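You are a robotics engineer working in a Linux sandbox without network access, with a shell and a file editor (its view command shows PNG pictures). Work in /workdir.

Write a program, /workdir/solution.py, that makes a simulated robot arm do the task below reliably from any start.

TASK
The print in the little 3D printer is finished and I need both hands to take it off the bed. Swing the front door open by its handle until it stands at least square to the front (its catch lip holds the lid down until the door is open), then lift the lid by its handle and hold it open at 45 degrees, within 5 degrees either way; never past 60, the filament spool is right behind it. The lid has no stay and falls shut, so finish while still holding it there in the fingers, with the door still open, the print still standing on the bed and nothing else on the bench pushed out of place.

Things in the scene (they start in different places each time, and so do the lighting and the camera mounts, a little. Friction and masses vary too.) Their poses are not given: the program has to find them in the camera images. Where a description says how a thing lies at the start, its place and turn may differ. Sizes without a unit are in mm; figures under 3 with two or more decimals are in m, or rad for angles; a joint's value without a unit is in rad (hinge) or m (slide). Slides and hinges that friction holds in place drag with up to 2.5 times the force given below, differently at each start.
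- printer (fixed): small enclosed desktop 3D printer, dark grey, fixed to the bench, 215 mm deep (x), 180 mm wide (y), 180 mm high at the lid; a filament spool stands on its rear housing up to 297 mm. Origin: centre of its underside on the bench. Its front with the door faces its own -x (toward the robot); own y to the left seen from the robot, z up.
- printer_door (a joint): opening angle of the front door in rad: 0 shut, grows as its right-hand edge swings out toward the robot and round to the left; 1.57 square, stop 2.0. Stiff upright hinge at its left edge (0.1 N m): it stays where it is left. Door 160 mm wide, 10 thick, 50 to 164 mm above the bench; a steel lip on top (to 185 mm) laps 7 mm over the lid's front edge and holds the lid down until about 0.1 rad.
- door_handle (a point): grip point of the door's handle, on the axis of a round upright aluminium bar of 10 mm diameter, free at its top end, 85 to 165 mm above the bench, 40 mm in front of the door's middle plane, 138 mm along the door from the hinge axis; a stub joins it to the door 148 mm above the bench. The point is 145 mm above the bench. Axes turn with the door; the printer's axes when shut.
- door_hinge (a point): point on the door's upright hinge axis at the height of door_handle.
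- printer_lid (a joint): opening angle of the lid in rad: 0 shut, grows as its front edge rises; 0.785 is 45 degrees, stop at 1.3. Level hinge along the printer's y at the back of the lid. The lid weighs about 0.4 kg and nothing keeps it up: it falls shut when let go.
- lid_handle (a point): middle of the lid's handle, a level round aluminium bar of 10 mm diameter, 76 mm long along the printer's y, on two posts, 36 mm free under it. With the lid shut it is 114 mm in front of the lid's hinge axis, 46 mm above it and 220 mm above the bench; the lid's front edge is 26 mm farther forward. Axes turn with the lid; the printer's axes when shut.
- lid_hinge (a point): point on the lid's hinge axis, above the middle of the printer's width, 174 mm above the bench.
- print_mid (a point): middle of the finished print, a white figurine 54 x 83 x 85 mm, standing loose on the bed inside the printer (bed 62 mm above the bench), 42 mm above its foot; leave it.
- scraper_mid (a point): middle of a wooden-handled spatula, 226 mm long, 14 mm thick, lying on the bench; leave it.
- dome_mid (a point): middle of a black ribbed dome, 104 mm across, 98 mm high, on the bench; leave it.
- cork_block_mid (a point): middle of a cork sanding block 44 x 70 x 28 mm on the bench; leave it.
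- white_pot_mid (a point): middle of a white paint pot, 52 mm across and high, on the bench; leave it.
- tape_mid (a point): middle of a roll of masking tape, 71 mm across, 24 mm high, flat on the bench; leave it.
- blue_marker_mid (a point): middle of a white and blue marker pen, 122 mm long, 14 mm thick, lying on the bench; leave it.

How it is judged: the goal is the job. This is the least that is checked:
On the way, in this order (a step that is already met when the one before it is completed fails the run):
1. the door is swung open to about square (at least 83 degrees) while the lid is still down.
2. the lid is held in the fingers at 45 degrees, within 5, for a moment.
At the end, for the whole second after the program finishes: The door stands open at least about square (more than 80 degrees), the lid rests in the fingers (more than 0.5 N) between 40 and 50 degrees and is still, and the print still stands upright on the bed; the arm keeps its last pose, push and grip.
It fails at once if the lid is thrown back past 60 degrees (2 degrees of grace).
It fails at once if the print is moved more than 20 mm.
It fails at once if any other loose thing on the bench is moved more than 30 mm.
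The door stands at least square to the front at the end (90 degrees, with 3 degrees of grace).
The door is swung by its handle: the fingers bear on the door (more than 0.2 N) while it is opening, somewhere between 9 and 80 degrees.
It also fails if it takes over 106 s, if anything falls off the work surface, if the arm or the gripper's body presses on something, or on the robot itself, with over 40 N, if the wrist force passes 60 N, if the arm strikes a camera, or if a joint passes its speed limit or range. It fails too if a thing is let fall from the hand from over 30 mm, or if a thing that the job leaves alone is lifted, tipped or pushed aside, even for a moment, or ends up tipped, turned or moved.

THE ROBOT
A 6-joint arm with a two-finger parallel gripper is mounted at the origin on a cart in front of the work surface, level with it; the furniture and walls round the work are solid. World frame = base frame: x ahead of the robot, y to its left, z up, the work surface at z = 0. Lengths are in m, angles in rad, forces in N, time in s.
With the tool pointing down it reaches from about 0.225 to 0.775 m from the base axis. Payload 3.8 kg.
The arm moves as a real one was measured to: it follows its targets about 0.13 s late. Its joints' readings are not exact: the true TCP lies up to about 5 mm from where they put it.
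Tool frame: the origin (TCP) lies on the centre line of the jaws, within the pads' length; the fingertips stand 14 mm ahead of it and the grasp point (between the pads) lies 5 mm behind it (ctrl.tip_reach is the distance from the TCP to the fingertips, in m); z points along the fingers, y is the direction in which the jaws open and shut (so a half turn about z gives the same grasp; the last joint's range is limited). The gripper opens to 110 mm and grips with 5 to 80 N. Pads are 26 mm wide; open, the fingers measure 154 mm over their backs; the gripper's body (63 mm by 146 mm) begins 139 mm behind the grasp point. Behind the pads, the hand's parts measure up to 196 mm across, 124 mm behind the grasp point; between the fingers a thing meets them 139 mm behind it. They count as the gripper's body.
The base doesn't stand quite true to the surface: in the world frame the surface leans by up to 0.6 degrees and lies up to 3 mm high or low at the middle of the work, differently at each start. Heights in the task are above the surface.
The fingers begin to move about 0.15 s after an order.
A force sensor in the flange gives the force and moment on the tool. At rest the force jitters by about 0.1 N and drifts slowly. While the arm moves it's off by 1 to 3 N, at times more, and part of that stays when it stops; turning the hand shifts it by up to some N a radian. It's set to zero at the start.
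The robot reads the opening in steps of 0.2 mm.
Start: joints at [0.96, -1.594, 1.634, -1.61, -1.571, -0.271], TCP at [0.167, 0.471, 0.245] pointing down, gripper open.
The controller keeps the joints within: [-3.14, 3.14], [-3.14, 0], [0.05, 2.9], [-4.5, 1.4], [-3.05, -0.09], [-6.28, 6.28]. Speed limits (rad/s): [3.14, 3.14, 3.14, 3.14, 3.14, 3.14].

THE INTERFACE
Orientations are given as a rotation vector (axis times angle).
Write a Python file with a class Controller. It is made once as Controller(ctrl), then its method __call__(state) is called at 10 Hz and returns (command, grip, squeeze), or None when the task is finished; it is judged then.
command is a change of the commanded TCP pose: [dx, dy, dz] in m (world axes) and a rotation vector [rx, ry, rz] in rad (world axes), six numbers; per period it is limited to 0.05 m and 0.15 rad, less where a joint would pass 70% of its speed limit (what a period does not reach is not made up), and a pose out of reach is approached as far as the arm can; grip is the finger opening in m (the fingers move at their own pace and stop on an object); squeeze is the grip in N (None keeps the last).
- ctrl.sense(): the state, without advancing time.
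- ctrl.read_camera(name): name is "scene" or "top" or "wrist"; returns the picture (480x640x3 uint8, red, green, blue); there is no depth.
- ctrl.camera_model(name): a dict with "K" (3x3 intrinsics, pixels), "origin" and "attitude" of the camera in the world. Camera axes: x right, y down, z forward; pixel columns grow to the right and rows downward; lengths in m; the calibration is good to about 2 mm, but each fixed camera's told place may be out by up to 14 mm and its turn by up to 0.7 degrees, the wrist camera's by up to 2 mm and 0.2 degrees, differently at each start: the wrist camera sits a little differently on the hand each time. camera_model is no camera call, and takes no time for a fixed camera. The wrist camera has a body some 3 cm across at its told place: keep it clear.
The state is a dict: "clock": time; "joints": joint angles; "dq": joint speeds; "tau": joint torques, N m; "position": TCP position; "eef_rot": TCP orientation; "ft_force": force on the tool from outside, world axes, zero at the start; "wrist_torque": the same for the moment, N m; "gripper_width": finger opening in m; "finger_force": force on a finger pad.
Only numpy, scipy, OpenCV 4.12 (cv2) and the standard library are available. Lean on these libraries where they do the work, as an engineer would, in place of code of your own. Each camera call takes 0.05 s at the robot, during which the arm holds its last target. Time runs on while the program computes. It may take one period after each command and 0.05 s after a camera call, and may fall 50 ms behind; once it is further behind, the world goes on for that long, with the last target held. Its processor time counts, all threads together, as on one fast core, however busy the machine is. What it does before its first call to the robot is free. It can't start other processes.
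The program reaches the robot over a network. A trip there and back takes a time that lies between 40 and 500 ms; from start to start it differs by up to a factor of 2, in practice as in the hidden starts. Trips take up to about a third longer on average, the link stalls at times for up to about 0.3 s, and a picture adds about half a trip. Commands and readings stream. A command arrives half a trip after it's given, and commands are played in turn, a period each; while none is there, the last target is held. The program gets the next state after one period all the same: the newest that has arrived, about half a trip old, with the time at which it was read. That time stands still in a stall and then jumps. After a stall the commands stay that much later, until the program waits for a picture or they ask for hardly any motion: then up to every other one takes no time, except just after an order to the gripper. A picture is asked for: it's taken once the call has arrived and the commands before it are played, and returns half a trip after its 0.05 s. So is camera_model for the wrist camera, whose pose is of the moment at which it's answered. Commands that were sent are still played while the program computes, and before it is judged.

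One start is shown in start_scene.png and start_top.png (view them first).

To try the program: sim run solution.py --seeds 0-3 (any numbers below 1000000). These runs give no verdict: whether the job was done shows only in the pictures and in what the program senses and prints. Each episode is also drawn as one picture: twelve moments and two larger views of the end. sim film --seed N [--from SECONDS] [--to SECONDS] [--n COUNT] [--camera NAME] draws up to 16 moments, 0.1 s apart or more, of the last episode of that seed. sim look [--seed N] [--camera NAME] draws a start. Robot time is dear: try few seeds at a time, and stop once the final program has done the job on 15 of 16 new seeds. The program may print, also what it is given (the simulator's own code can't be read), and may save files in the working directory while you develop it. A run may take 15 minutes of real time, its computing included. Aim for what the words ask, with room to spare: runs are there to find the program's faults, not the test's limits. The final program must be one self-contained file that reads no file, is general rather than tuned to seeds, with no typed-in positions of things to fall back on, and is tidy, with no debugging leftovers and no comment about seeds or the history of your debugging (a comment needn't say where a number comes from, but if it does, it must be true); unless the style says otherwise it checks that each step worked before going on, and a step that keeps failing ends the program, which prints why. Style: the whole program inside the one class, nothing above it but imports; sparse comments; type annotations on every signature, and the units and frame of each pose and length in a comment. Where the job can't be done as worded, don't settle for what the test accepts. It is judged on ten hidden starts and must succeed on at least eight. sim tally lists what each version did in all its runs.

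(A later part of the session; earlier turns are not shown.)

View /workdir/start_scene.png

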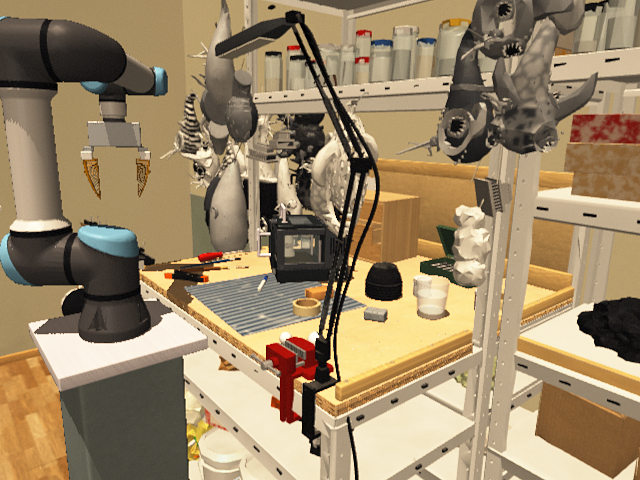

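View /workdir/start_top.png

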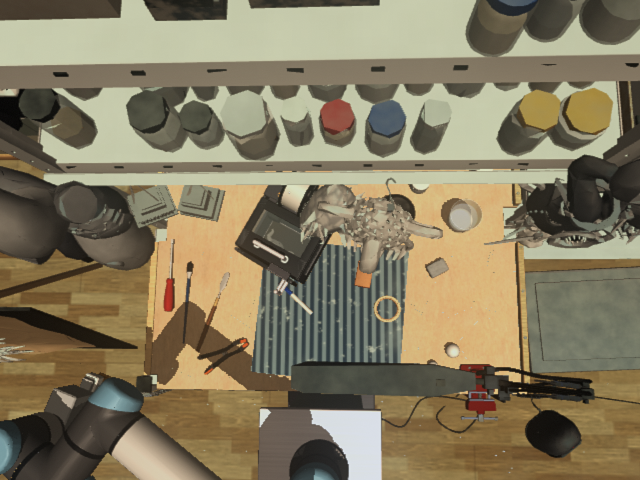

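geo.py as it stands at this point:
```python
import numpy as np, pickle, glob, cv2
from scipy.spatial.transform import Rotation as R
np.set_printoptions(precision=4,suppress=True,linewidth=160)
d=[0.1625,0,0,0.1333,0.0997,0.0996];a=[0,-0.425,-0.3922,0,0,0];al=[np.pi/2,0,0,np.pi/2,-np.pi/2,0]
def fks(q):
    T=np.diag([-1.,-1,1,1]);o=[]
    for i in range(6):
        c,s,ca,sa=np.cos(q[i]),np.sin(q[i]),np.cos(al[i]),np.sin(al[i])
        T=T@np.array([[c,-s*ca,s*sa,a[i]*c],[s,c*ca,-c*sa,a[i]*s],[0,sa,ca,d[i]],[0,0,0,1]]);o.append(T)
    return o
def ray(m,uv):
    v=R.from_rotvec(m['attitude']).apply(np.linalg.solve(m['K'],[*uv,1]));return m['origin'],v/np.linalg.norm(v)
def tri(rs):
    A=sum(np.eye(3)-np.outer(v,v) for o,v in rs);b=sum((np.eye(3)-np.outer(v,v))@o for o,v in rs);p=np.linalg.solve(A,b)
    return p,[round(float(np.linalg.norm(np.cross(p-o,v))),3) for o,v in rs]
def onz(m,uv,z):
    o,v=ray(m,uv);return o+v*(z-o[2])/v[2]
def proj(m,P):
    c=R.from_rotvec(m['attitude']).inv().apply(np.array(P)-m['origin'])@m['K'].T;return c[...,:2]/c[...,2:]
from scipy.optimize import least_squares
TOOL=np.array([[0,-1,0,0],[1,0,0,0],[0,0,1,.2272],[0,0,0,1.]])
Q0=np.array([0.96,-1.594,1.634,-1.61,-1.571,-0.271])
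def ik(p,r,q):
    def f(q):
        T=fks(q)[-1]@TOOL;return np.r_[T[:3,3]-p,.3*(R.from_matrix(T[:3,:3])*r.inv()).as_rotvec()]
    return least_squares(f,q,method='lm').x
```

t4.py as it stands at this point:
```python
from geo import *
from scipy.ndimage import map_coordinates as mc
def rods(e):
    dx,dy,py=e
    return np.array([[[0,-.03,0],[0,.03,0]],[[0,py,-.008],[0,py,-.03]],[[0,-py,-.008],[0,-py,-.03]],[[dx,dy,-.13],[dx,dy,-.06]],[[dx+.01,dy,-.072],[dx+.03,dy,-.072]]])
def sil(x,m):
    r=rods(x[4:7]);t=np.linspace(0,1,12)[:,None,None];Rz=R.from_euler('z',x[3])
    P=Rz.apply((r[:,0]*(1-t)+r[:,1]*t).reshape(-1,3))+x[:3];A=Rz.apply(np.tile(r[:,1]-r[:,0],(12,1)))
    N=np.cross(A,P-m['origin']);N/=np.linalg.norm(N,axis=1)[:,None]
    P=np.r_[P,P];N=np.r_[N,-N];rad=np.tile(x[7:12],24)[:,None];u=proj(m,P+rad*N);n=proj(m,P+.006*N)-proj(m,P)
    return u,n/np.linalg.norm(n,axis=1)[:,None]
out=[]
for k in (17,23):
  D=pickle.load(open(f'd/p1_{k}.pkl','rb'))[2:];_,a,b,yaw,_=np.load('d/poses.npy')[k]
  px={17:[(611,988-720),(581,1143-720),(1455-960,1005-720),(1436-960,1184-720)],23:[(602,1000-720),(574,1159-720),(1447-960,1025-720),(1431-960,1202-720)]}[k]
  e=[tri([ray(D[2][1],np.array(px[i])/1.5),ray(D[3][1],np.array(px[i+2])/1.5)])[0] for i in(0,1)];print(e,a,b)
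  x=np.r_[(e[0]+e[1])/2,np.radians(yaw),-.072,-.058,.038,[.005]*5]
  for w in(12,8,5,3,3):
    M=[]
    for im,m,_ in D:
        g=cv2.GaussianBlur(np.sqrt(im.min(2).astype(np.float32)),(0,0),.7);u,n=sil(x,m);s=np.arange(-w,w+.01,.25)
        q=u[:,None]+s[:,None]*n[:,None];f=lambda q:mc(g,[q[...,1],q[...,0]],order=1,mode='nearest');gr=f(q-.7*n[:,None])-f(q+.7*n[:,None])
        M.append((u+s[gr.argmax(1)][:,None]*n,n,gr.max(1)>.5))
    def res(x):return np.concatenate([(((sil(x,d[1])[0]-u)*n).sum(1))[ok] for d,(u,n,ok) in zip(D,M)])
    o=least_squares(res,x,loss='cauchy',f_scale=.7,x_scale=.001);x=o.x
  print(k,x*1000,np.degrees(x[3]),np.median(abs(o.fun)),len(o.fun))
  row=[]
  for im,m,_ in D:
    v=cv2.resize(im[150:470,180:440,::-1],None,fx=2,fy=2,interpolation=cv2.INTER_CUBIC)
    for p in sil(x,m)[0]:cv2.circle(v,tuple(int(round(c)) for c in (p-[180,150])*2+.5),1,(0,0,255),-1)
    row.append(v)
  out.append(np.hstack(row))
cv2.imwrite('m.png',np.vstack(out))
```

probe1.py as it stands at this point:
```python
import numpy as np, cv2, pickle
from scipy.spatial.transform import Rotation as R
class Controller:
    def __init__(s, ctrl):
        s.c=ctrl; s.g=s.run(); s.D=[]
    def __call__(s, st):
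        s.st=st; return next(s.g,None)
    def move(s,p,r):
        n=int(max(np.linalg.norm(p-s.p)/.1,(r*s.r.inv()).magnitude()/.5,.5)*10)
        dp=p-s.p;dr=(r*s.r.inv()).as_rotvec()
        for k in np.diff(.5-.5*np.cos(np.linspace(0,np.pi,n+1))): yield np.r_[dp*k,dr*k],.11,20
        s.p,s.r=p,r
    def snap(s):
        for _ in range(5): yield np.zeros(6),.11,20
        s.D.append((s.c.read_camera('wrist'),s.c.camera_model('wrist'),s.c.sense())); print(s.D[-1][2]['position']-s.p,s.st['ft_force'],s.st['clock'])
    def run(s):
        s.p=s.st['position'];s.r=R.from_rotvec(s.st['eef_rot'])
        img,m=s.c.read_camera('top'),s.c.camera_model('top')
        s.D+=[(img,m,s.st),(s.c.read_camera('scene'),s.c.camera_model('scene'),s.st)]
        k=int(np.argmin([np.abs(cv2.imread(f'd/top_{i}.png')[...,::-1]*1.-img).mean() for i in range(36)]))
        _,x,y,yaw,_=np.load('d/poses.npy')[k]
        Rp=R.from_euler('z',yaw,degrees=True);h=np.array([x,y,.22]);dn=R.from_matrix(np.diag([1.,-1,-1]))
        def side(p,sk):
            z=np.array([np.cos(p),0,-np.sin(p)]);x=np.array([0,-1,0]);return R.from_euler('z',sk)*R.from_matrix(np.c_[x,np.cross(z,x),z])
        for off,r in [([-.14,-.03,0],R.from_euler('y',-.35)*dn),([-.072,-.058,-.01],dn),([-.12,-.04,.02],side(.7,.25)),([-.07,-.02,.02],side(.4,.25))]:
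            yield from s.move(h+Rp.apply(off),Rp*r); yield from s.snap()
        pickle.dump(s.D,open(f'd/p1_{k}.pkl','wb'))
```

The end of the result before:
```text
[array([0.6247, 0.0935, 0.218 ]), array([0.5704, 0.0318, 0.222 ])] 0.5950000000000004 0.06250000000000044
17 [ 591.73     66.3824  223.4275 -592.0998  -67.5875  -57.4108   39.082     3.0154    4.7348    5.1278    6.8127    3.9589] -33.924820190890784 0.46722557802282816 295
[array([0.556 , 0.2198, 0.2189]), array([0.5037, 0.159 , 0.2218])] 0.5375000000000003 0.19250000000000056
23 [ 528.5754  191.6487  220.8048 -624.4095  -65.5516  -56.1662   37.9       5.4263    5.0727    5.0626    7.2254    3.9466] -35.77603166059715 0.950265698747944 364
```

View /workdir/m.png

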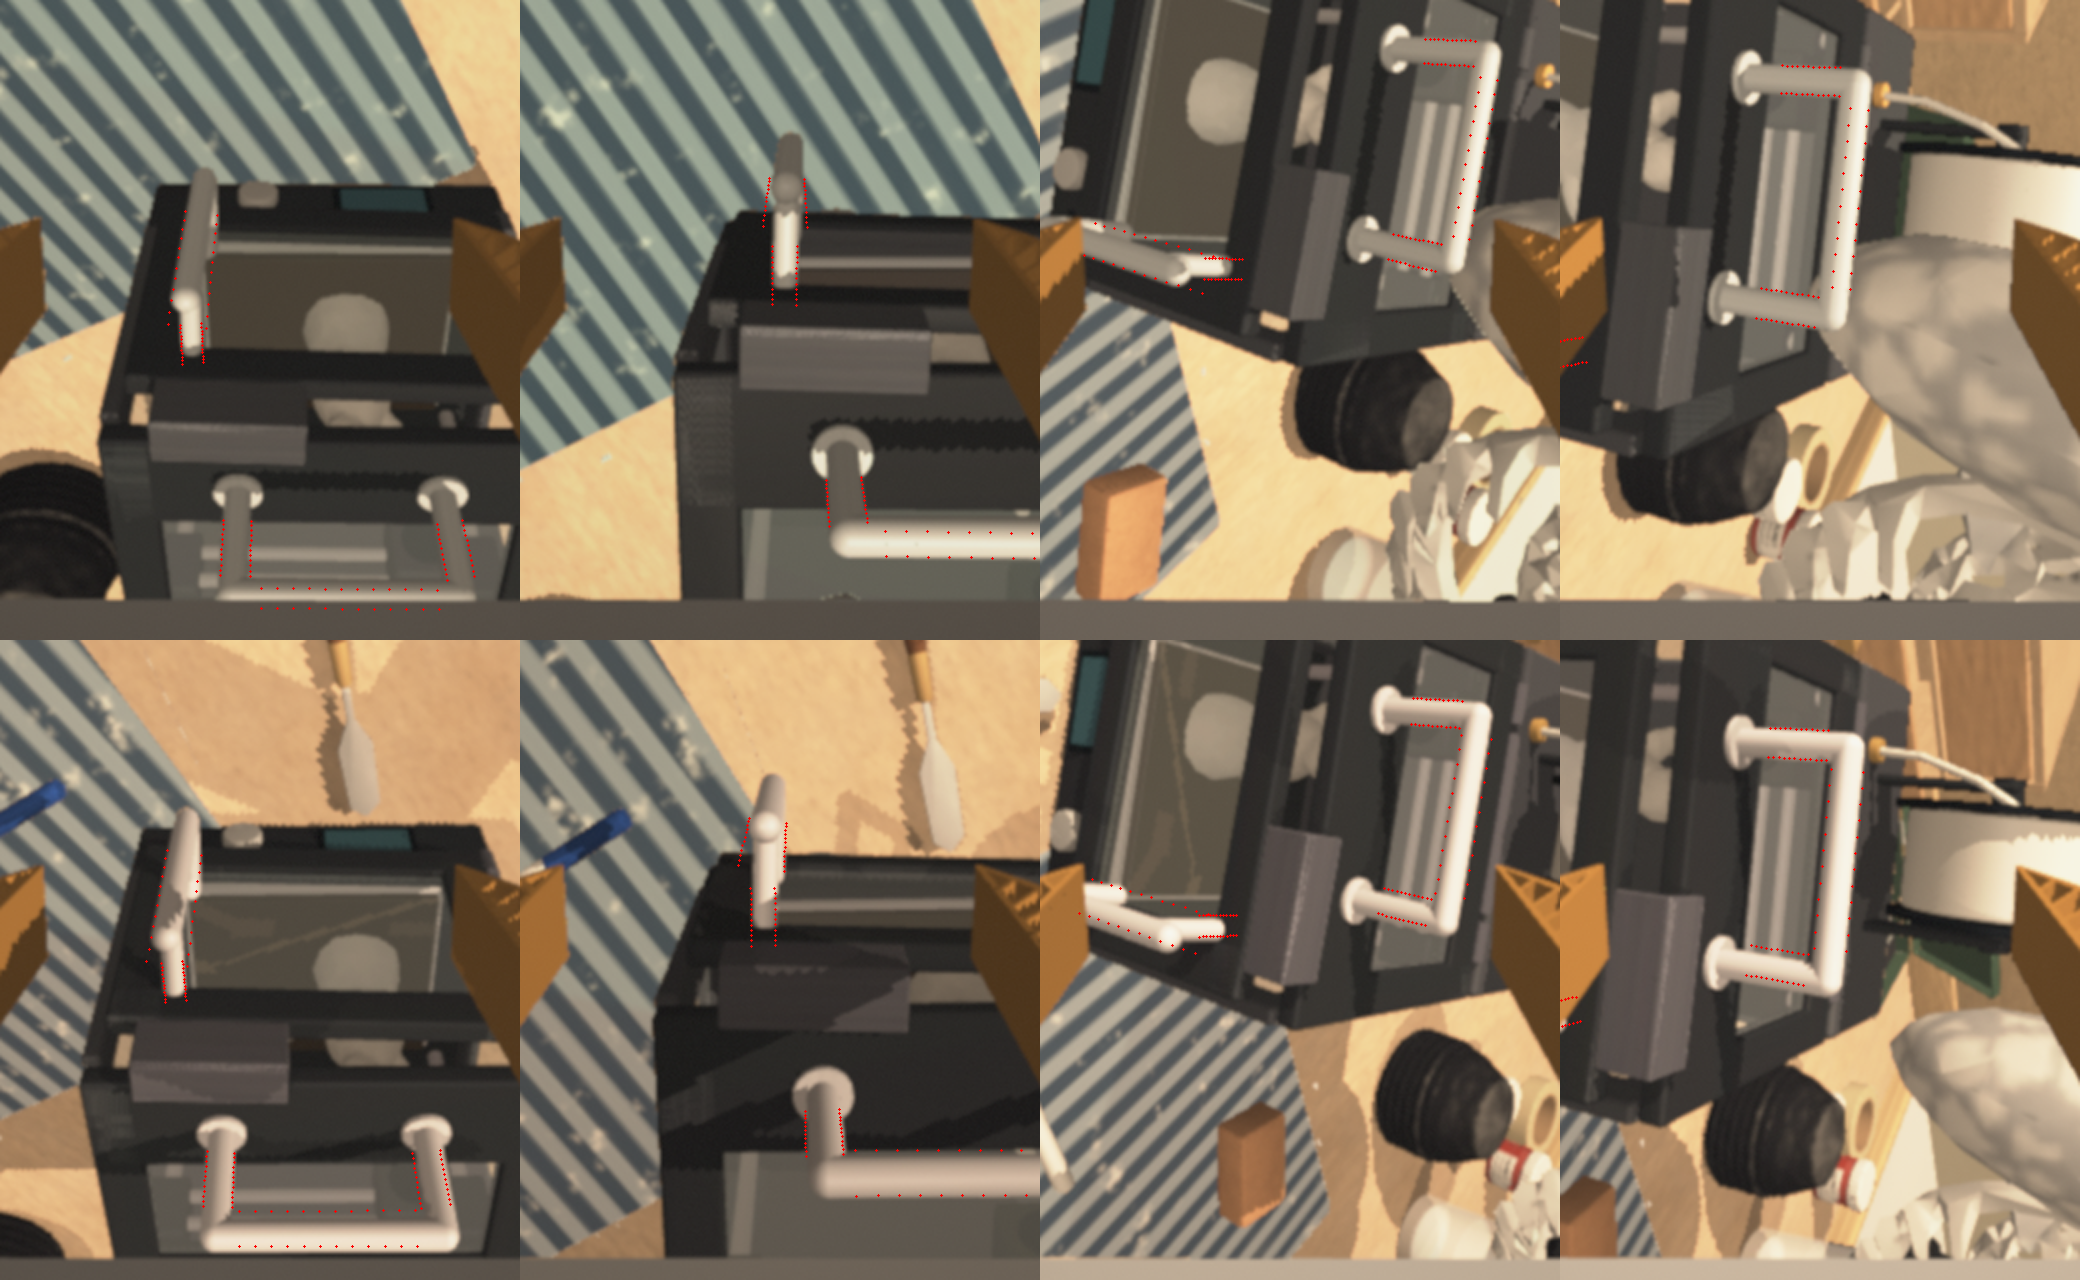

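```bash
cd /workdir; python3 - <<'E'
s=open('t4.py').read()
s=s.replace("rad=np.tile(x[7:12],24)","rad=np.tile([.005,.005,.005,.005,.004],24)").replace("-.072,-.058,.038,[.005]*5]","-.077,-.058,.038]")
s=s.replace("x=np.r_[(e[0]+e[1])/2,","x=np.r_[{17:[.5917,.0664,.2234],23:[.5286,.1916,.2208]}[k],").replace("(12,8,5,3,3)","(5,4,3,3)")
s=s.replace("  row=[]","""  caps={17:[(272.8,299.8),(313.3,243.3),(248.8,284.8)],23:[(262.8,298.3),(302.8,243.3),(244.3,298.3)]}[k]
  Ri=R.from_euler('z',-x[3]);print('cap',Ri.apply(tri([ray(D[i][1],c) for i,c in enumerate(caps)])[0]-x[:3]),[Ri.apply(onz(D[i][1],c,x[2]-.057)-x[:3]) for i,c in enumerate(caps)])
  for sub in([0],[1],[2],[3],[0,1],[2,3]):
    f=lambda y:np.concatenate([(((sil(np.r_[y,x[4:]],D[i][1])[0]-M[i][0])*M[i][1]).sum(1))[M[i][2]] for i in sub])
    o=least_squares(f,x[:4],loss='cauchy',f_scale=.7,x_scale=.001);print(sub,Ri.apply(o.x[:3]-x[:3])*1000,np.degrees(o.x[3]-x[3]).round(2),np.median(abs(o.fun)).round(2))
  row=[]""")
open('t4.py','w').write(s)
E
python3 t4.py; python3 -c "
import cv2;cv2.imwrite('m.png',cv2.resize(cv2.imread('m.png'),None,fx=.75,fy=.75,interpolation=cv2.INTER_AREA))"
```

View /workdir/m.png

```text
[array([0.6247, 0.0935, 0.218 ]), array([0.5704, 0.0318, 0.222 ])] 0.5950000000000004 0.06250000000000044
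17 [ 590.8792   66.8031  221.4275 -596.1707  -76.1485  -57.3836   39.0374] -34.15806614094898 0.7280721224684803 287
cap [-0.0785 -0.057  -0.0592] [array([-0.0791, -0.0573, -0.057 ]), array([-0.0791, -0.057 , -0.057 ]), array([-0.0817, -0.056 , -0.057 ])]
[0] [ 1.8475 -0.3995 -3.1813] 0.42 0.3
[1] [-7.351  -1.0086  9.267 ] -1.1 0.33
[2] [-7.8987 -1.0382  4.587 ] -2.53 0.47
[3] [ 0.6898 -0.0634 -0.2798] 1.03 0.5
[0, 1] [ 2.4643  0.1068 -3.445 ] 0.45 0.75
[2, 3] [0.0679 0.1602 0.0543] -0.4 0.47
[array([0.556 , 0.2198, 0.2189]), array([0.5037, 0.159 , 0.2218])] 0.5375000000000003 0.19250000000000056
23 [ 526.5082  191.979   223.1366 -646.87    -72.626   -55.9068   38.7479] -37.062920141491375 0.9750781886540563 379
cap [-0.0759 -0.0564 -0.0624] [array([-0.0792, -0.0554, -0.057 ]), array([-0.0768, -0.0549, -0.057 ]), array([-0.0827, -0.0565, -0.057 ])]
[0] [2.4915 1.6381 0.0249] 1.81 0.46
[1] [-4.8708  1.5758  7.0264] 0.97 0.52
[2] [-1.3486 -0.192   0.0763] 1.36 0.57
[3] [ 0.4358 -0.2532 -0.4883] -0.16 0.21
[0, 1] [-0.1887  1.6689  1.5007] 1.45 0.7
[2, 3] [-0.3633 -0.2862 -0.2434] 1.22 0.43
```

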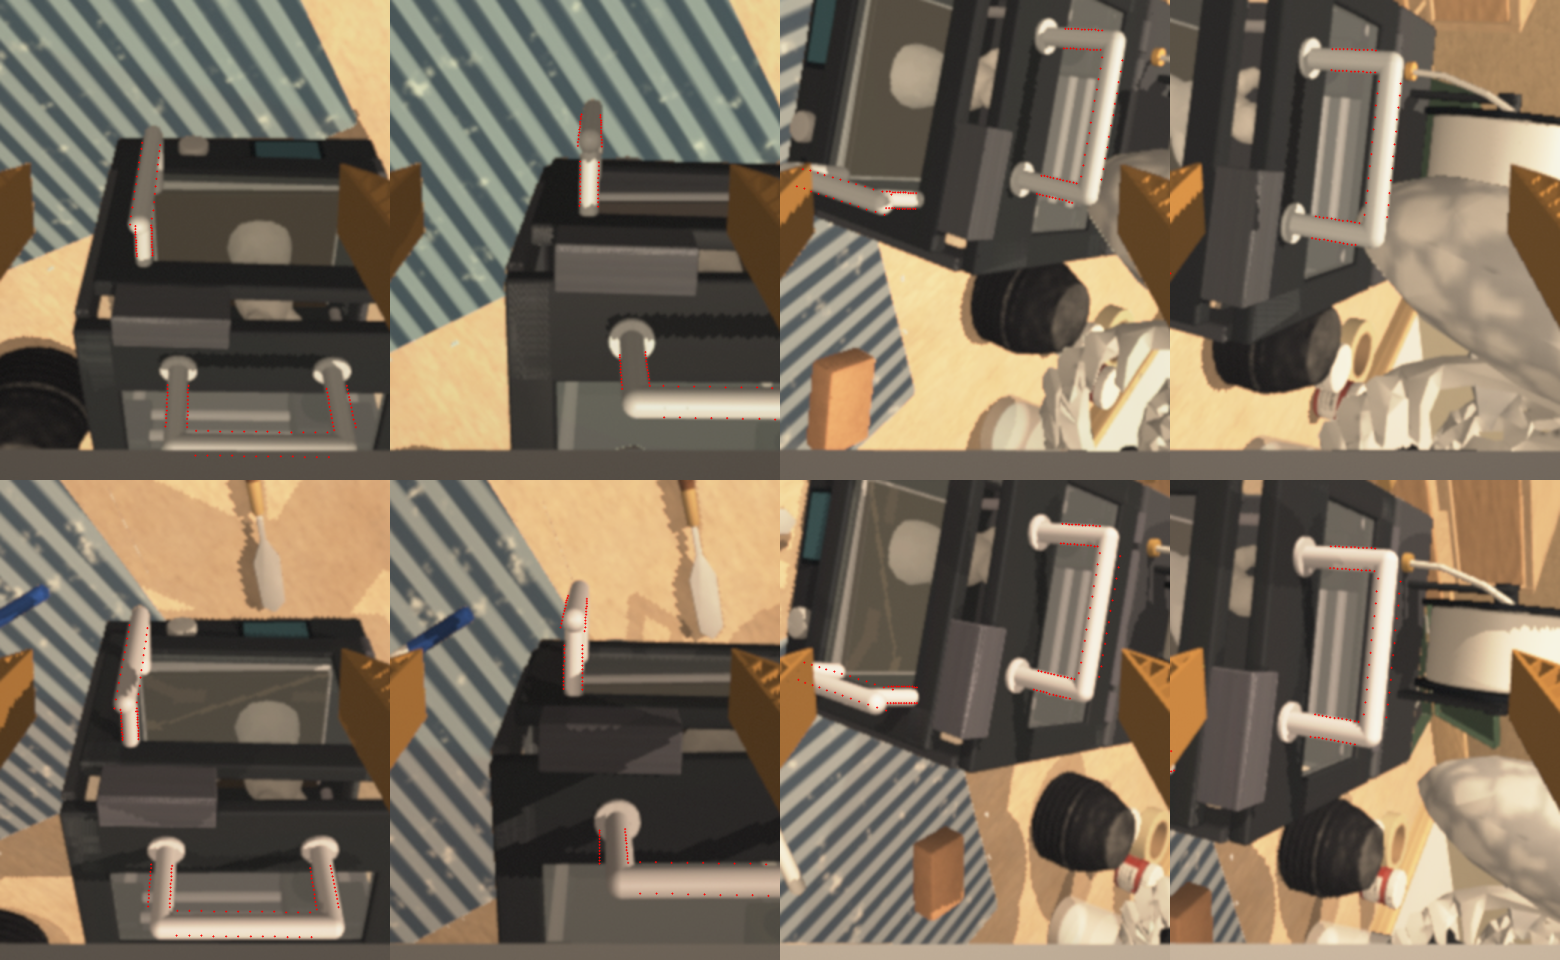

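```bash
cd /workdir; cat > solution.py <<'E'
from collections.abc import Callable, Generator

import cv2
import numpy as np
from scipy.ndimage import map_coordinates
from scipy.optimize import least_squares
from scipy.spatial.transform import Rotation


class Controller:
    """Swings the printer's door open, then lifts its lid and holds it at 45 degrees.

    Units are m, rad, N and s. The world frame is the robot's base frame. The printer frame has
    the printer's axes (x back, y left, z up), with its origin at the middle of the shut lid's handle.
    """

    LID_HANDLE_HEIGHT = 0.220  # m above the bench
    # Points: m, printer frame, door and lid shut.
    LID_HINGE = np.array([0.114, 0.0, -0.046])
    DOOR_HINGE = np.array([-0.038, 0.081, -0.070])
    DOOR_GRIP = DOOR_HINGE + [-0.040, -0.138, 0.0]
    # Stretches of aluminium rod as (one end, other end, radius): m, printer frame, door and lid shut.
    LID_RODS = np.array([[0.0, -0.032, 0.0, 0.0, 0.0, 0.0, 0.005],
                         [0.0, 0.032, 0.0, 0.0, 0.0, 0.0, 0.005],
                         [0.0, 0.039, -0.008, 0.0, 0.039, -0.032, 0.005],
                         [0.0, -0.039, -0.008, 0.0, -0.039, -0.032, 0.005]])
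    DOOR_RODS = np.array([[-0.078, -0.057, -0.062, -0.078, -0.057, -0.115, 0.005],
                          [-0.066, -0.057, -0.072, -0.047, -0.057, -0.072, 0.004]])

    DOOR_OPEN = np.radians(99)
    DOOR_LEAN = np.radians(14)
    LID_OPEN = np.radians(45)
    LID_PITCH = np.radians([22, 45])  # fingers below level, with the lid shut and open
    WIDE, NARROW = 0.110, 0.036  # jaw openings, m
    BAR_WIDTH = (0.006, 0.015)  # jaw openings with a handle held, m
    DOOR_SQUEEZE, LID_SQUEEZE = 12.0, 18.0  # N
    TOUCH_FORCE, JAM_FORCE = 14.0, 35.0  # N
    PERIOD = 0.1  # s
    TRIES = 3

    def __init__(self, ctrl: object) -> None:
        self.ctrl = ctrl
        self.state: dict = {}
        self.position, self.attitude = np.zeros(3), Rotation.identity()  # commanded TCP: m, world
        self.grip, self.squeeze = self.WIDE, self.DOOR_SQUEEZE  # m, N
        self.printer = np.zeros(4)  # printer frame in the world: x, y, z (m), yaw (rad)
        self.mount = np.zeros(3)  # wrist camera's offset from its told place: m, camera axes
        self.steps = self.run()

    def __call__(self, state: dict) -> tuple | None:
        self.state = state
        try:
            return next(self.steps, None)
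        except RuntimeError as failure:
            print(f"Stopped: {failure}")
            return None

    # The job

    def run(self) -> Generator:
        self.adopt_pose()
        yield from self.attempt(self.locate_printer)
        yield from self.attempt(self.open_door)
        yield from self.attempt(self.lift_lid)

    def attempt(self, step: Callable[[], Generator]) -> Generator:
        """Repeats a step, which returns None if it worked and otherwise what went wrong."""
        for _ in range(self.TRIES):
            problem = yield from step()
            if problem is None:
                return
            print(f"{step.__name__}: {problem}")
        raise RuntimeError(f"{step.__name__} failed {self.TRIES} times")

    def locate_printer(self) -> Generator:
        if not self.find_from_above():
            return "the top camera does not show the lid's handle"
        rods = np.vstack([self.LID_RODS, self.DOOR_RODS])
        # TCP poses (m, printer frame); the roll between them reveals the camera's mounting error.
        lookouts = [([-0.135, -0.055, 0.005], self.lid_attitude(0.75)),
                    ([-0.115, -0.025, 0.005], self.door_attitude(0.0, -0.45)),
                    ([-0.075, -0.025, 0.000], self.door_attitude(0.0, -0.05))]
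        views = []
        for point, attitude in lookouts:
            yield from self.travel(point, attitude)
            views.append(self.look("wrist"))
            if len(views) == 1:
                self.search_nearby(views[0], rods)
            support = self.fit_printer(views, rods, fit_mount=len(views) > 1)
            if support < 0.5:
                return f"only {support:.0%} of the handles' outline found in the wrist camera"
        return None

    def open_door(self) -> Generator:
        point, attitude = self.door_pose(0.0)  # m, printer frame
        clearance = np.array([0.0, 0.0, 0.070])  # m, printer frame
        self.grip, self.squeeze = self.NARROW, self.DOOR_SQUEEZE
        yield from self.travel(point + clearance, attitude)
        problem = yield from self.grasp(point, attitude)
        if problem is None:
            _, problem = yield from self.swing(self.door_pose, 0.0, self.DOOR_OPEN, 8.0)
        yield from self.set_jaws(self.NARROW)
        point, attitude = self.hand_pose()
        yield from self.travel(point + clearance, attitude)
        return problem

    def lift_lid(self) -> Generator:
        point, attitude = self.lid_pose(0.0)  # m, printer frame
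        back = attitude.apply([0.0, 0.0, -1.0])
        lookout, ready = point + 0.075 * back, point + 0.040 * back  # m, printer frame
        yield from self.travel(lookout, attitude)
        yield from self.set_jaws(self.WIDE)
        view = self.look("wrist")
        if self.fit_printer([view], self.LID_RODS, fit_mount=False, slack=0.001) < 0.5:
            return "the wrist camera does not show the lid's handle"
        self.squeeze = self.LID_SQUEEZE
        yield from self.set_jaws(self.NARROW)
        yield from self.travel(ready, attitude)
        problem = yield from self.grasp(point, attitude)
        if problem is None:
            angle, problem = yield from self.swing(self.lid_pose, 0.0, self.LID_OPEN, 6.0)
            if problem is None:
                self.look("wrist")
                return None
            yield from self.swing(self.lid_pose, angle, 0.0, 4.0)
        yield from self.set_jaws(self.NARROW)
        yield from self.travel(ready, attitude)
        return problem

    # Hand poses: TCP position (m) and attitude in the printer frame, for angles in rad

    def door_attitude(self, angle: float, lean: float) -> Rotation:
        """Fingers down, jaws along the door, camera outside it; the wrist leans toward the door."""
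        return Rotation.from_euler("xyz", [np.pi, lean, -angle])

    def door_pose(self, angle: float) -> tuple[np.ndarray, Rotation]:
        # The growing lean keeps the wrist away from the things hanging beside the bench.
        attitude = self.door_attitude(angle, self.DOOR_LEAN * angle / self.DOOR_OPEN)
        bar = self.DOOR_HINGE + Rotation.from_euler("z", -angle).apply(self.DOOR_GRIP - self.DOOR_HINGE)
        return bar + attitude.apply([0.0, 0.0, 0.005]), attitude

    def lid_attitude(self, pitch: float) -> Rotation:
        """Fingers from the front, over and under the bar; skewed where the wrist would fold too far."""
        bearing = np.arctan2(self.printer[1], self.printer[0]) - self.printer[3]
        skew = np.clip(0.6 * (bearing - 0.5), 0.0, 0.3)
        return Rotation.from_euler("zyz", [-np.pi / 2, np.pi / 2 + pitch, skew])

    def lid_pose(self, angle: float) -> tuple[np.ndarray, Rotation]:
        # The hand turns less than the lid, so that the arm stays under the lamp and the shelf.
        turn = (self.LID_PITCH[1] - self.LID_PITCH[0]) * angle / self.LID_OPEN
        attitude = Rotation.from_euler("y", turn) * self.lid_attitude(self.LID_PITCH[0])
        bar = self.LID_HINGE - Rotation.from_euler("y", angle).apply(self.LID_HINGE)
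        return bar + attitude.apply([0.0, 0.0, 0.005]), attitude

    def hand_pose(self) -> tuple[np.ndarray, Rotation]:
        inverse = Rotation.from_euler("z", -self.printer[3])
        return inverse.apply(self.position - self.printer[:3]), inverse * self.attitude

    # Motion: point (m) and attitude are the TCP's, in the printer frame

    def adopt_pose(self) -> None:
        self.position = np.array(self.state["position"])
        self.attitude = Rotation.from_rotvec(self.state["eef_rot"])

    def command(self, point: np.ndarray, attitude: Rotation) -> tuple:
        yaw = Rotation.from_euler("z", self.printer[3])
        position, attitude = self.printer[:3] + yaw.apply(point), yaw * attitude  # m, world
        change = np.r_[position - self.position, (attitude * self.attitude.inv()).as_rotvec()]
        self.position, self.attitude = position, attitude
        return change, self.grip, self.squeeze

    def hold(self) -> tuple:
        return np.zeros(6), self.grip, self.squeeze

    def ramp(self, duration: float) -> np.ndarray:
        count = int(np.ceil(duration / self.PERIOD))
        return 0.5 - 0.5 * np.cos(np.pi * np.arange(1, count + 1) / count)

    def settle(self) -> Generator:
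        """Returns whether the arm came to rest at the commanded pose."""
        for _ in range(30):
            yield self.hold()
            gap = np.linalg.norm(self.state["position"] - self.position)  # m
            twist = (Rotation.from_rotvec(self.state["eef_rot"]) * self.attitude.inv()).magnitude()  # rad
            if gap < 0.001 and twist < 0.005 and np.abs(self.state["dq"]).max() < 0.01:
                return True
        return False

    def glide(self, point: np.ndarray, attitude: Rotation, speed: float, max_force: float) -> Generator:
        """Moves straight at a mean speed in m/s; returns False if the force rises by max_force."""
        start, start_attitude = self.hand_pose()
        shift, turn = point - start, (attitude * start_attitude.inv()).as_rotvec()
        tare = self.state["ft_force"]
        for share in self.ramp(max(np.linalg.norm(shift) / speed, np.linalg.norm(turn) / 0.45, 0.5)):
            yield self.command(start + share * shift, Rotation.from_rotvec(share * turn) * start_attitude)
            if np.linalg.norm(self.state["ft_force"] - tare) > max_force:
                return False
        return True

    def travel(self, point: np.ndarray, attitude: Rotation) -> Generator:
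        for _ in range(self.TRIES):
            if not (yield from self.glide(point, attitude, 0.09, self.JAM_FORCE)):
                raise RuntimeError("the hand ran into something")
            if (yield from self.settle()):
                return
            self.adopt_pose()
        raise RuntimeError("the arm does not reach its pose")

    def set_jaws(self, opening: float) -> Generator:
        """Orders an opening in m and waits until the fingers have reached it or stopped."""
        self.grip = opening
        ordered = moved = self.state["clock"]
        width = self.state["gripper_width"]
        while abs(self.state["gripper_width"] - opening) > 0.002:
            yield self.hold()
            now = self.state["clock"]
            if abs(self.state["gripper_width"] - width) > 0.0005:
                width, moved = self.state["gripper_width"], now
            if now - ordered > 1.5 and now - moved > 0.4 or now - ordered > 5.0:
                return

    def holding(self) -> bool:
        return self.BAR_WIDTH[0] < self.state["gripper_width"] < self.BAR_WIDTH[1]

    def grasp(self, point: np.ndarray, attitude: Rotation) -> Generator:
        if not (yield from self.glide(point, attitude, 0.03, self.TOUCH_FORCE)):
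            return "the fingers met something on the way to the handle"
        yield from self.settle()
        self.tare = self.state["ft_force"]
        yield from self.set_jaws(0.0)
        return None if self.holding() else "the fingers missed the handle"

    def swing(self, pose_at: Callable[[float], tuple], start: float, end: float, duration: float) -> Generator:
        """Carries a handle round its hinge; returns the angle reached and what went wrong, if anything."""
        for angle in start + (end - start) * self.ramp(duration):
            point, attitude = pose_at(angle)
            force = self.state["ft_force"] - self.tare
            yield self.command(point, attitude)
            if np.linalg.norm(force) > self.JAM_FORCE:
                return angle, "the hinge resists"
            if not self.holding():
                return angle, "the handle slipped out"
        yield from self.settle()
        return end, None if self.holding() else "the handle slipped out"

    # Vision

    def look(self, camera: str) -> dict:
        """A camera's model (origin in m, world) with its picture."""
        picture = self.ctrl.read_camera(camera).astype(np.float32)
        # In the weakest colour channel aluminium is bright and the orange fingers are dark.
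        whiteness = cv2.GaussianBlur(np.log(picture.min(axis=2) + 25.0), (0, 0), 0.7)
        return {**self.ctrl.camera_model(camera), "brightness": picture.max(axis=2), "whiteness": whiteness}

    def project(self, view: dict, points: np.ndarray, mount: np.ndarray) -> np.ndarray:
        """Pixels of points (m, world), for a camera displaced by mount (m, camera axes)."""
        rays = ((points - view["origin"]) @ Rotation.from_rotvec(view["attitude"]).as_matrix() - mount) @ view["K"].T
        return rays[..., :2] / rays[..., 2:]

    def sample(self, view: dict, pixels: np.ndarray) -> np.ndarray:
        return map_coordinates(view["whiteness"], [pixels[..., 1], pixels[..., 0]], order=1, mode="nearest")

    def outline(self, view: dict, rods: np.ndarray, printer: np.ndarray) -> tuple[np.ndarray, np.ndarray]:
        """Points on the rods' axes and the radii from them to the silhouette: m, world."""
        yaw = Rotation.from_euler("z", printer[3])
        count = 10
        centres = printer[:3] + yaw.apply(np.linspace(rods[:, :3], rods[:, 3:6], count).reshape(-1, 3))
        rods = np.tile(rods, (count, 1))
        across = np.cross(yaw.apply(rods[:, 3:6] - rods[:, :3]), centres - view["origin"])
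        return centres, across * rods[:, 6:] / np.linalg.norm(across, axis=1, keepdims=True)

    def contrast(self, view: dict, centres: np.ndarray, radii: np.ndarray) -> np.ndarray:
        """How much brighter outlined rods (m, world) are than what lies on both sides of them."""
        left, middle, right = (self.sample(view, self.project(view, centres + side * radii, self.mount))
                               for side in (-1.5, 0.0, 1.5))
        return np.clip(middle - np.maximum(left, right), -0.2, 0.5).mean(axis=-1)

    def find_from_above(self) -> bool:
        """Matches a bright bar on a dark lid in the top picture, rectified to the handle's height."""
        view = self.look("top")
        cell, half = 0.0025, 30  # m, cells
        x, y = np.mgrid[0.2:0.85:cell, -0.5:0.5:cell]  # the bench within reach: m, world
        pixels = self.project(view, np.dstack([x, y, np.full_like(x, self.LID_HANDLE_HEIGHT)]), np.zeros(3))
        plan = cv2.remap(view["brightness"], pixels.astype(np.float32), None, cv2.INTER_LINEAR) / 255
        u, v = cell * np.mgrid[-half:half + 1, -half:half + 1]
        best = 0.0
        for yaw in np.radians(np.arange(-75, 76, 3)):
            depth = np.abs(u * np.cos(yaw) + v * np.sin(yaw))  # m, printer frame
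            width = np.abs(v * np.cos(yaw) - u * np.sin(yaw))
            patch = np.float32((depth < 0.022) & (width < 0.066))
            bar = np.float32(np.clip((0.005 - depth) / cell + 0.5, 0, 1) * (width < 0.044))
            match = cv2.matchTemplate(plan, bar, cv2.TM_CCOEFF_NORMED, mask=patch)
            surround = cv2.matchTemplate(plan, (patch - bar) / (patch - bar).sum(), cv2.TM_CCORR)
            _, score, _, (j, i) = cv2.minMaxLoc(np.where(np.abs(match) <= 1, match, 0) - surround)
            if score > best:
                best = score
                self.printer = np.array([x[i + half, 0], y[0, j + half], self.LID_HANDLE_HEIGHT, yaw])
        return best > 0.3

    def search_nearby(self, view: dict, rods: np.ndarray) -> None:
        """Shifts the printer to where its rods stand out most, within the top camera's error."""
        shifts = np.mgrid[-0.04:0.04:41j, -0.04:0.04:41j, -0.005:0.005:3j].reshape(3, -1).T  # m, world
        centres, radii = self.outline(view, rods, self.printer)
        self.printer[:3] += shifts[self.contrast(view, centres + shifts[:, None], radii).argmax()]

    def edge_pixels(self, view: dict, rods: np.ndarray, guess: np.ndarray) -> tuple[np.ndarray, np.ndarray]:
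        """Silhouette pixels and their outward normals; guess is self.printer followed by self.mount."""
        centres, radii = self.outline(view, rods, guess[:4])
        one, other = (self.project(view, centres + side * radii, guess[4:]) for side in (1, -1))
        normals = (one - other) / np.linalg.norm(one - other, axis=1, keepdims=True)
        return np.vstack([one, other]), np.vstack([normals, -normals])

    def find_edges(self, view: dict, rods: np.ndarray, guess: np.ndarray, reach: float) -> tuple:
        """The sharpest fall in whiteness within reach (pixels) of each silhouette pixel."""
        pixels, normals = self.edge_pixels(view, rods, guess)
        offsets = np.arange(-reach, reach + 0.1, 0.25)
        lines = pixels + offsets[:, None, None] * normals
        fall = self.sample(view, lines - 0.7 * normals) - self.sample(view, lines + 0.7 * normals)
        return pixels + offsets[fall.argmax(axis=0), None] * normals, normals, fall.max(axis=0) > 0.05

    def fit_printer(self, views: list[dict], rods: np.ndarray, fit_mount: bool, slack: float = 0.005) -> float:
        """Refines the printer's pose, thought good to slack (m); returns the share of edges that agree."""
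        prior = guess = np.r_[self.printer, self.mount]
        spread = np.r_[[slack] * 3, slack / 0.15, [0.0015 if fit_mount else 1e-5] * 3]  # m, rad, m

        def misfit(trial: np.ndarray, edges: list[tuple]) -> np.ndarray:
            gaps = [((self.edge_pixels(view, rods, trial)[0] - pixels) * normals).sum(axis=1)[seen]
                    for view, (pixels, normals, seen) in zip(views, edges)]
            return np.concatenate([(trial - prior) / spread * 2, *gaps])

        for reach in (7, 4, 3):
            edges = [self.find_edges(view, rods, guess, reach) for view in views]
            fit = least_squares(misfit, guess, args=(edges,), loss="soft_l1", x_scale=spread, ftol=1e-4)
            guess = fit.x
        support = np.sum(np.abs(fit.fun[len(prior):]) < 1.5) / sum(len(seen) for _, _, seen in edges)
        self.printer, self.mount = guess[:4], guess[4:]
        return support
E
cat > devtail.py <<'E'

import pickle, os
Base = Controller
class Controller(Base):
    def __init__(s, c):
        super().__init__(c); s.L=[]; s.V=[]; s.tag=''; s.key=None
        np.set_printoptions(precision=1,suppress=True,linewidth=170)
    def look(s, cam):
        class P:
            def read_camera(p,n): p.im=c.read_camera(n); return p.im
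            def camera_model(p,n): return c.camera_model(n)
        c=s.ctrl; s.ctrl=p=P(); v=super().look(cam); s.ctrl=c
        s.V.append((p.im,{k:v[k] for k in('K','origin','attitude')},s.printer.copy(),s.mount.copy(),s.state)); return v
    def fit_printer(s,*a,**k):
        r=super().fit_printer(*a,**k); print('fit t=%.1f'%s.state['clock'],r if isinstance(r,(bool,np.bool_)) else round(r,2),s.printer[:3]*1000,'%.2f'%np.degrees(s.printer[3]),s.mount*1000); return r
    def swing(s,f,*a,**k):
        n=len(s.L); s.tag=f.__name__; r=yield from super().swing(f,*a,**k); s.tag=''
        L=s.L[n-1:]; F=np.array([Rotation.from_rotvec(l[0]['eef_rot']).inv().apply(l[0]['ft_force']-s.tare) for l in L])
        print(f.__name__,'t=%.1f'%s.state['clock'],r,'F0',F[0],'max',abs(F).max(0),'end',F[-1],'w',np.array([l[0]['gripper_width']*1000 for l in L[::15]]),'ff %.1f'%s.state['finger_force']); return r
    def __call__(s, st):
        s.L.append((st,s.tag,getattr(s,'tare',None),s.position.copy())); r=super().__call__(st)
        if r is None:
            s.look('scene'); s.look('top')
            pickle.dump((s.L,s.V,s.printer,s.mount),open('d/run_SEED.pkl','wb'))
        return r
E
cat > dev.sh <<'E'
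for s in "$@"; do (cat solution.py; sed "s/SEED/$s/" devtail.py) > d/dev.py; cp d/dev.py dev.py; sim run dev.py --seeds $s; done
E
bash dev.sh 0
```

```text
seed 0: ran (17.25 s, 2.8 s of it while the program computed)
  peaks (forces smoothed over 0.04 s; joint_speed as a share of its limit): {'wrist_N': 0.19, 'joint_speed': 0.14}
  printed:
    fit t=6.0 0.46 [518.  147.1 222.7] -36.24 [ 0. -0.  0.]
    locate_printer: only 46% of the handles' outline found in the wrist camera
    fit t=9.6 0.46 [518.2 147.  222.6] -36.18 [ 0. -0.  0.]
    locate_printer: only 46% of the handles' outline found in the wrist camera
    fit t=13.0 0.46 [518.1 147.  222.6] -36.25 [ 0. -0.  0.]
    locate_printer: only 46% of the handles' outline found in the wrist camera
    Stopped: locate_printer failed 3 times
seed 0 drawn, picture: /workdir/pics/film_5_0.png
1 run
```

```bash
cd /workdir; cat > off.py <<'E'
from geo import *
import sys,importlib,solution
class Fake:
    def read_camera(s,n):return s.im
    def camera_model(s,n):return s.m
def mk():return solution.Controller(Fake())
def view(c,v):c.ctrl.im,c.ctrl.m=v[0],v[1];return c.look('x')
def load(s):return pickle.load(open(f'd/run_{s}.pkl','rb'))
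if __name__=='__main__':
  L,V,pr,mo=load(sys.argv[1]);c=mk();o=[]
  for v in V[1:-2]:
    im=v[0][...,::-1].copy()
    for p in c.edge_pixels(v[1],np.vstack([c.LID_RODS,c.DOOR_RODS]),np.r_[pr,mo])[0]:cv2.circle(im,tuple(int(round(x)) for x in p),0,(0,0,255),-1)
    o.append(im)
  o=o[:6]
  while len(o)%3:o.append(o[0]*0)
  cv2.imwrite('m.png',np.vstack([np.hstack(o[i:i+3]) for i in range(0,len(o),3)]))
E
python3 off.py 0
```

View /workdir/m.png

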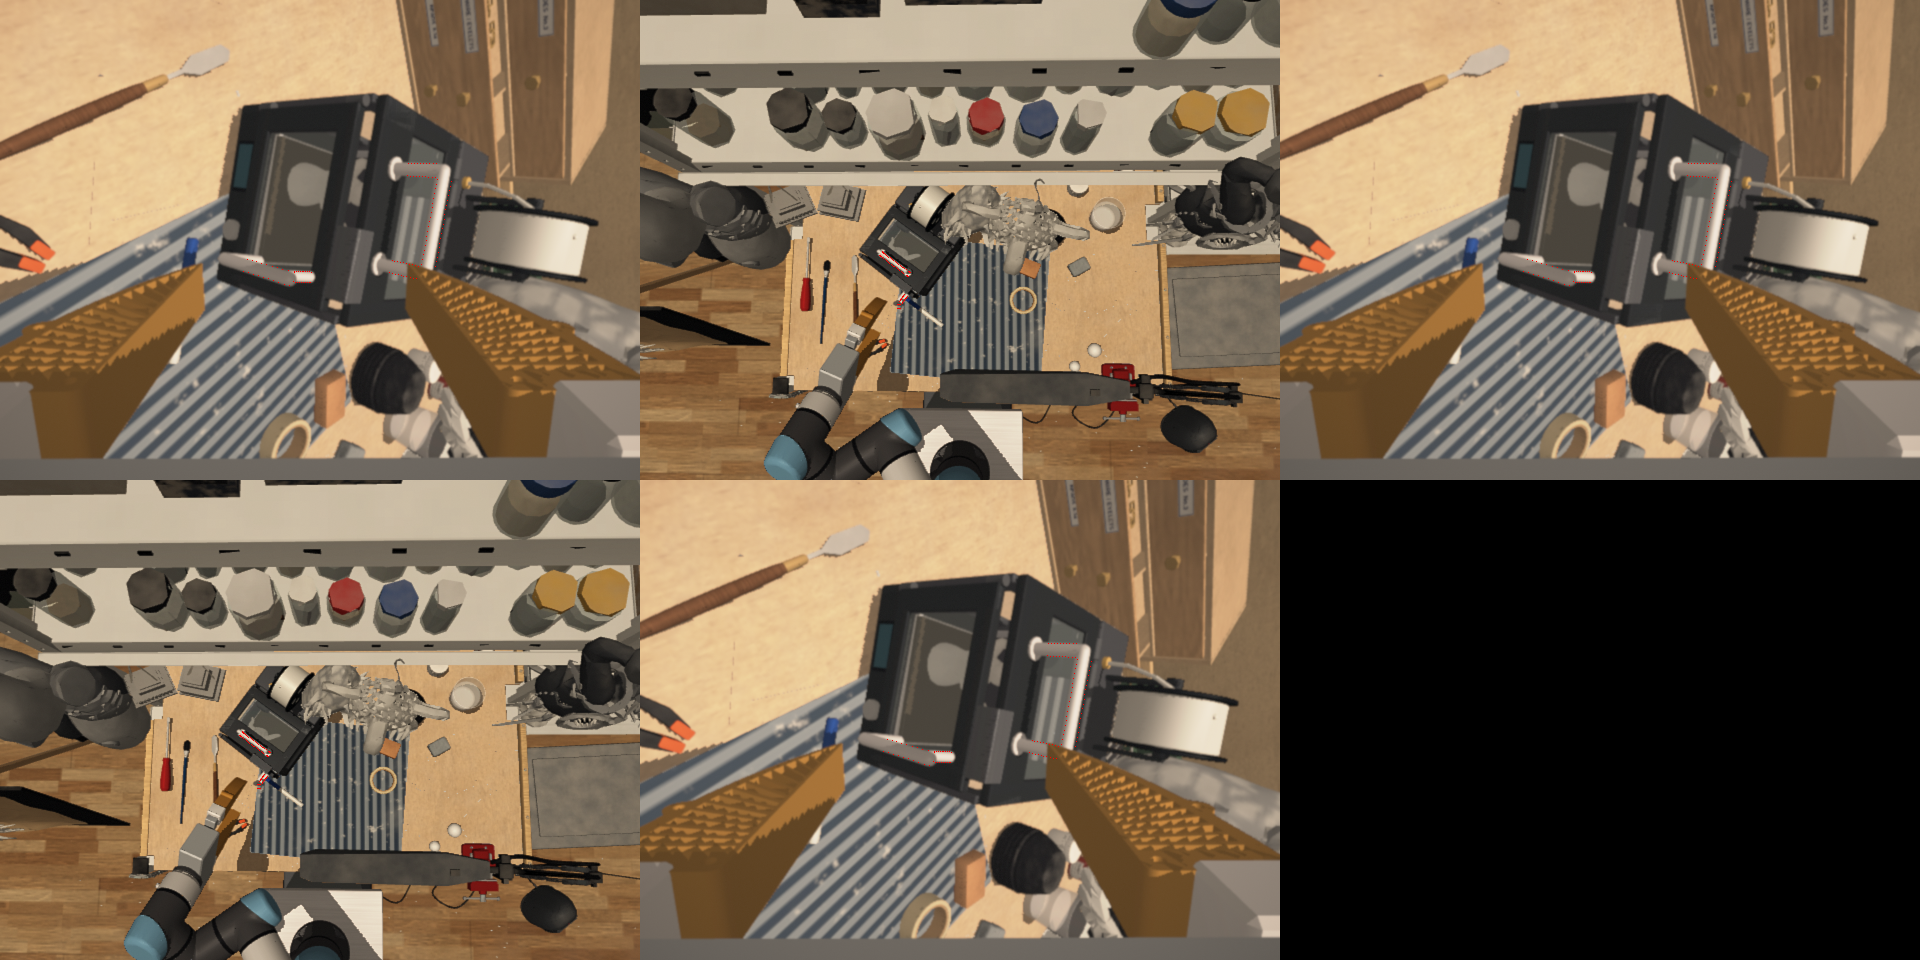

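```bash
cd /workdir; cat > t5.py <<'E'
from off import *
c=mk();rods=np.vstack([c.LID_RODS,c.DOOR_RODS]);np.set_printoptions(precision=1)
def rep(vs):
  g=np.r_[c.printer,c.mount]
  for v in vs:
    p,n,ok=c.find_edges(v,rods,g,4);r=((p-c.edge_pixels(v,rods,g)[0])*n).sum(1);r[~ok]=np.nan
    m=np.nanmedian(r.reshape(2,10,-1),axis=1);print('   swell',m.mean(0),'shift',(m[0]-m[1])/2)
L,V,pr,mo=load(0);c.printer=pr;v=view(c,V[1]);rep([v])
im=cv2.resize(V[1][0][140:310,200:470,::-1],None,fx=5,fy=5,interpolation=cv2.INTER_NEAREST)
for p in c.edge_pixels(v,rods,np.r_[pr,mo])[0]:cv2.circle(im,tuple(int(round(x)) for x in (p-[200,140])*5+2),1,(0,0,255),-1)
cv2.imwrite('m.png',im)
for k in(17,23):
  D=pickle.load(open(f'd/p1_{k}.pkl','rb'));c=mk();view(c,D[0]);c.find_from_above();vs=[view(c,D[i]) for i in(4,2,3,5)]
  c.search_nearby(vs[0],rods)
  for n in(1,2,3,4):print(c.fit_printer(vs[:n],rods,n>1),c.printer[:3]*1000,np.degrees(c.printer[3]),c.mount*1000)
  rep(vs)
E
python3 t5.py 2>/dev/null
```

View /workdir/m.png

```text
   swell [-2.2 -2.2  0.2 -0.4  2.3  0.5] shift [-0.2  0.4 -0.1  0.4 -1.2  0.2]
0.475 [589.2  67.9 224.3] -34.79909410087293 [0. 0. 0.]
0.45416666666666666 [590.3  68.8 226.8] -34.98232529873727 [ 2.2 -1.1  0.4]
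0.4361111111111111 [585.3  72.9 232.8] -35.37620538448052 [ 3.1 -1.5 -4.7]
0.49166666666666664 [586.   72.7 228.5] -35.63449996550299 [ 3.4 -2.2 -0.3]
   swell [-1.7 -1.8 -0.8  0.6  0.7  1.2] shift [-2.3  2.2  0.6 -0.6 -1.8 -0.7]
   swell [ nan  nan  0.9 -0.3  1.8 -0.1] shift [ nan  nan -0.7 -1.7 -1.2 -0.4]
   swell [ 1.3  1.4  nan -0.1  2.4  0.7] shift [ 0.6 -2.3  nan -0.6 -1.6 -0.6]
   swell [ 0.3  0.4 -0.5 -1.3  0.5  nan] shift [ 1.1 -1.1  1.1 -1.7  0.7  nan]
0.9333333333333333 [527.5 191.2 221.4] -36.24803523361002 [ 0. -0.  0.]
0.8958333333333334 [529.7 192.9 221.3] -36.12392537182108 [ 0.7 -2.6  0.2]
0.6888888888888889 [526.1 196.4 225.6] -36.661157868444434 [ 1.4 -3.2 -3.8]
0.63125 [526.7 196.  224. ] -36.64949282885646 [ 1.4 -3.4 -2.5]
   swell [-1.  -0.9  0.2  0.3  0.5  0.4] shift [-1.3  0.9  0.2 -0.8 -0.   0.1]
   swell [-1.2 -1.  -0.  -1.9  2.4  0.4] shift [-0.9  0.5  0.7 -2.1 -1.4 -0.6]
   swell [ 1.4  1.4  nan  0.6 -1.1  1.1] shift [ 0.6 -1.9  nan -0.9 -2.9  0.3]
   swell [ 0.5  0.4  0.2  0.1 -1.2  nan] shift [ 0.5 -0.9  0.8 -0.4  0.9  nan]
```

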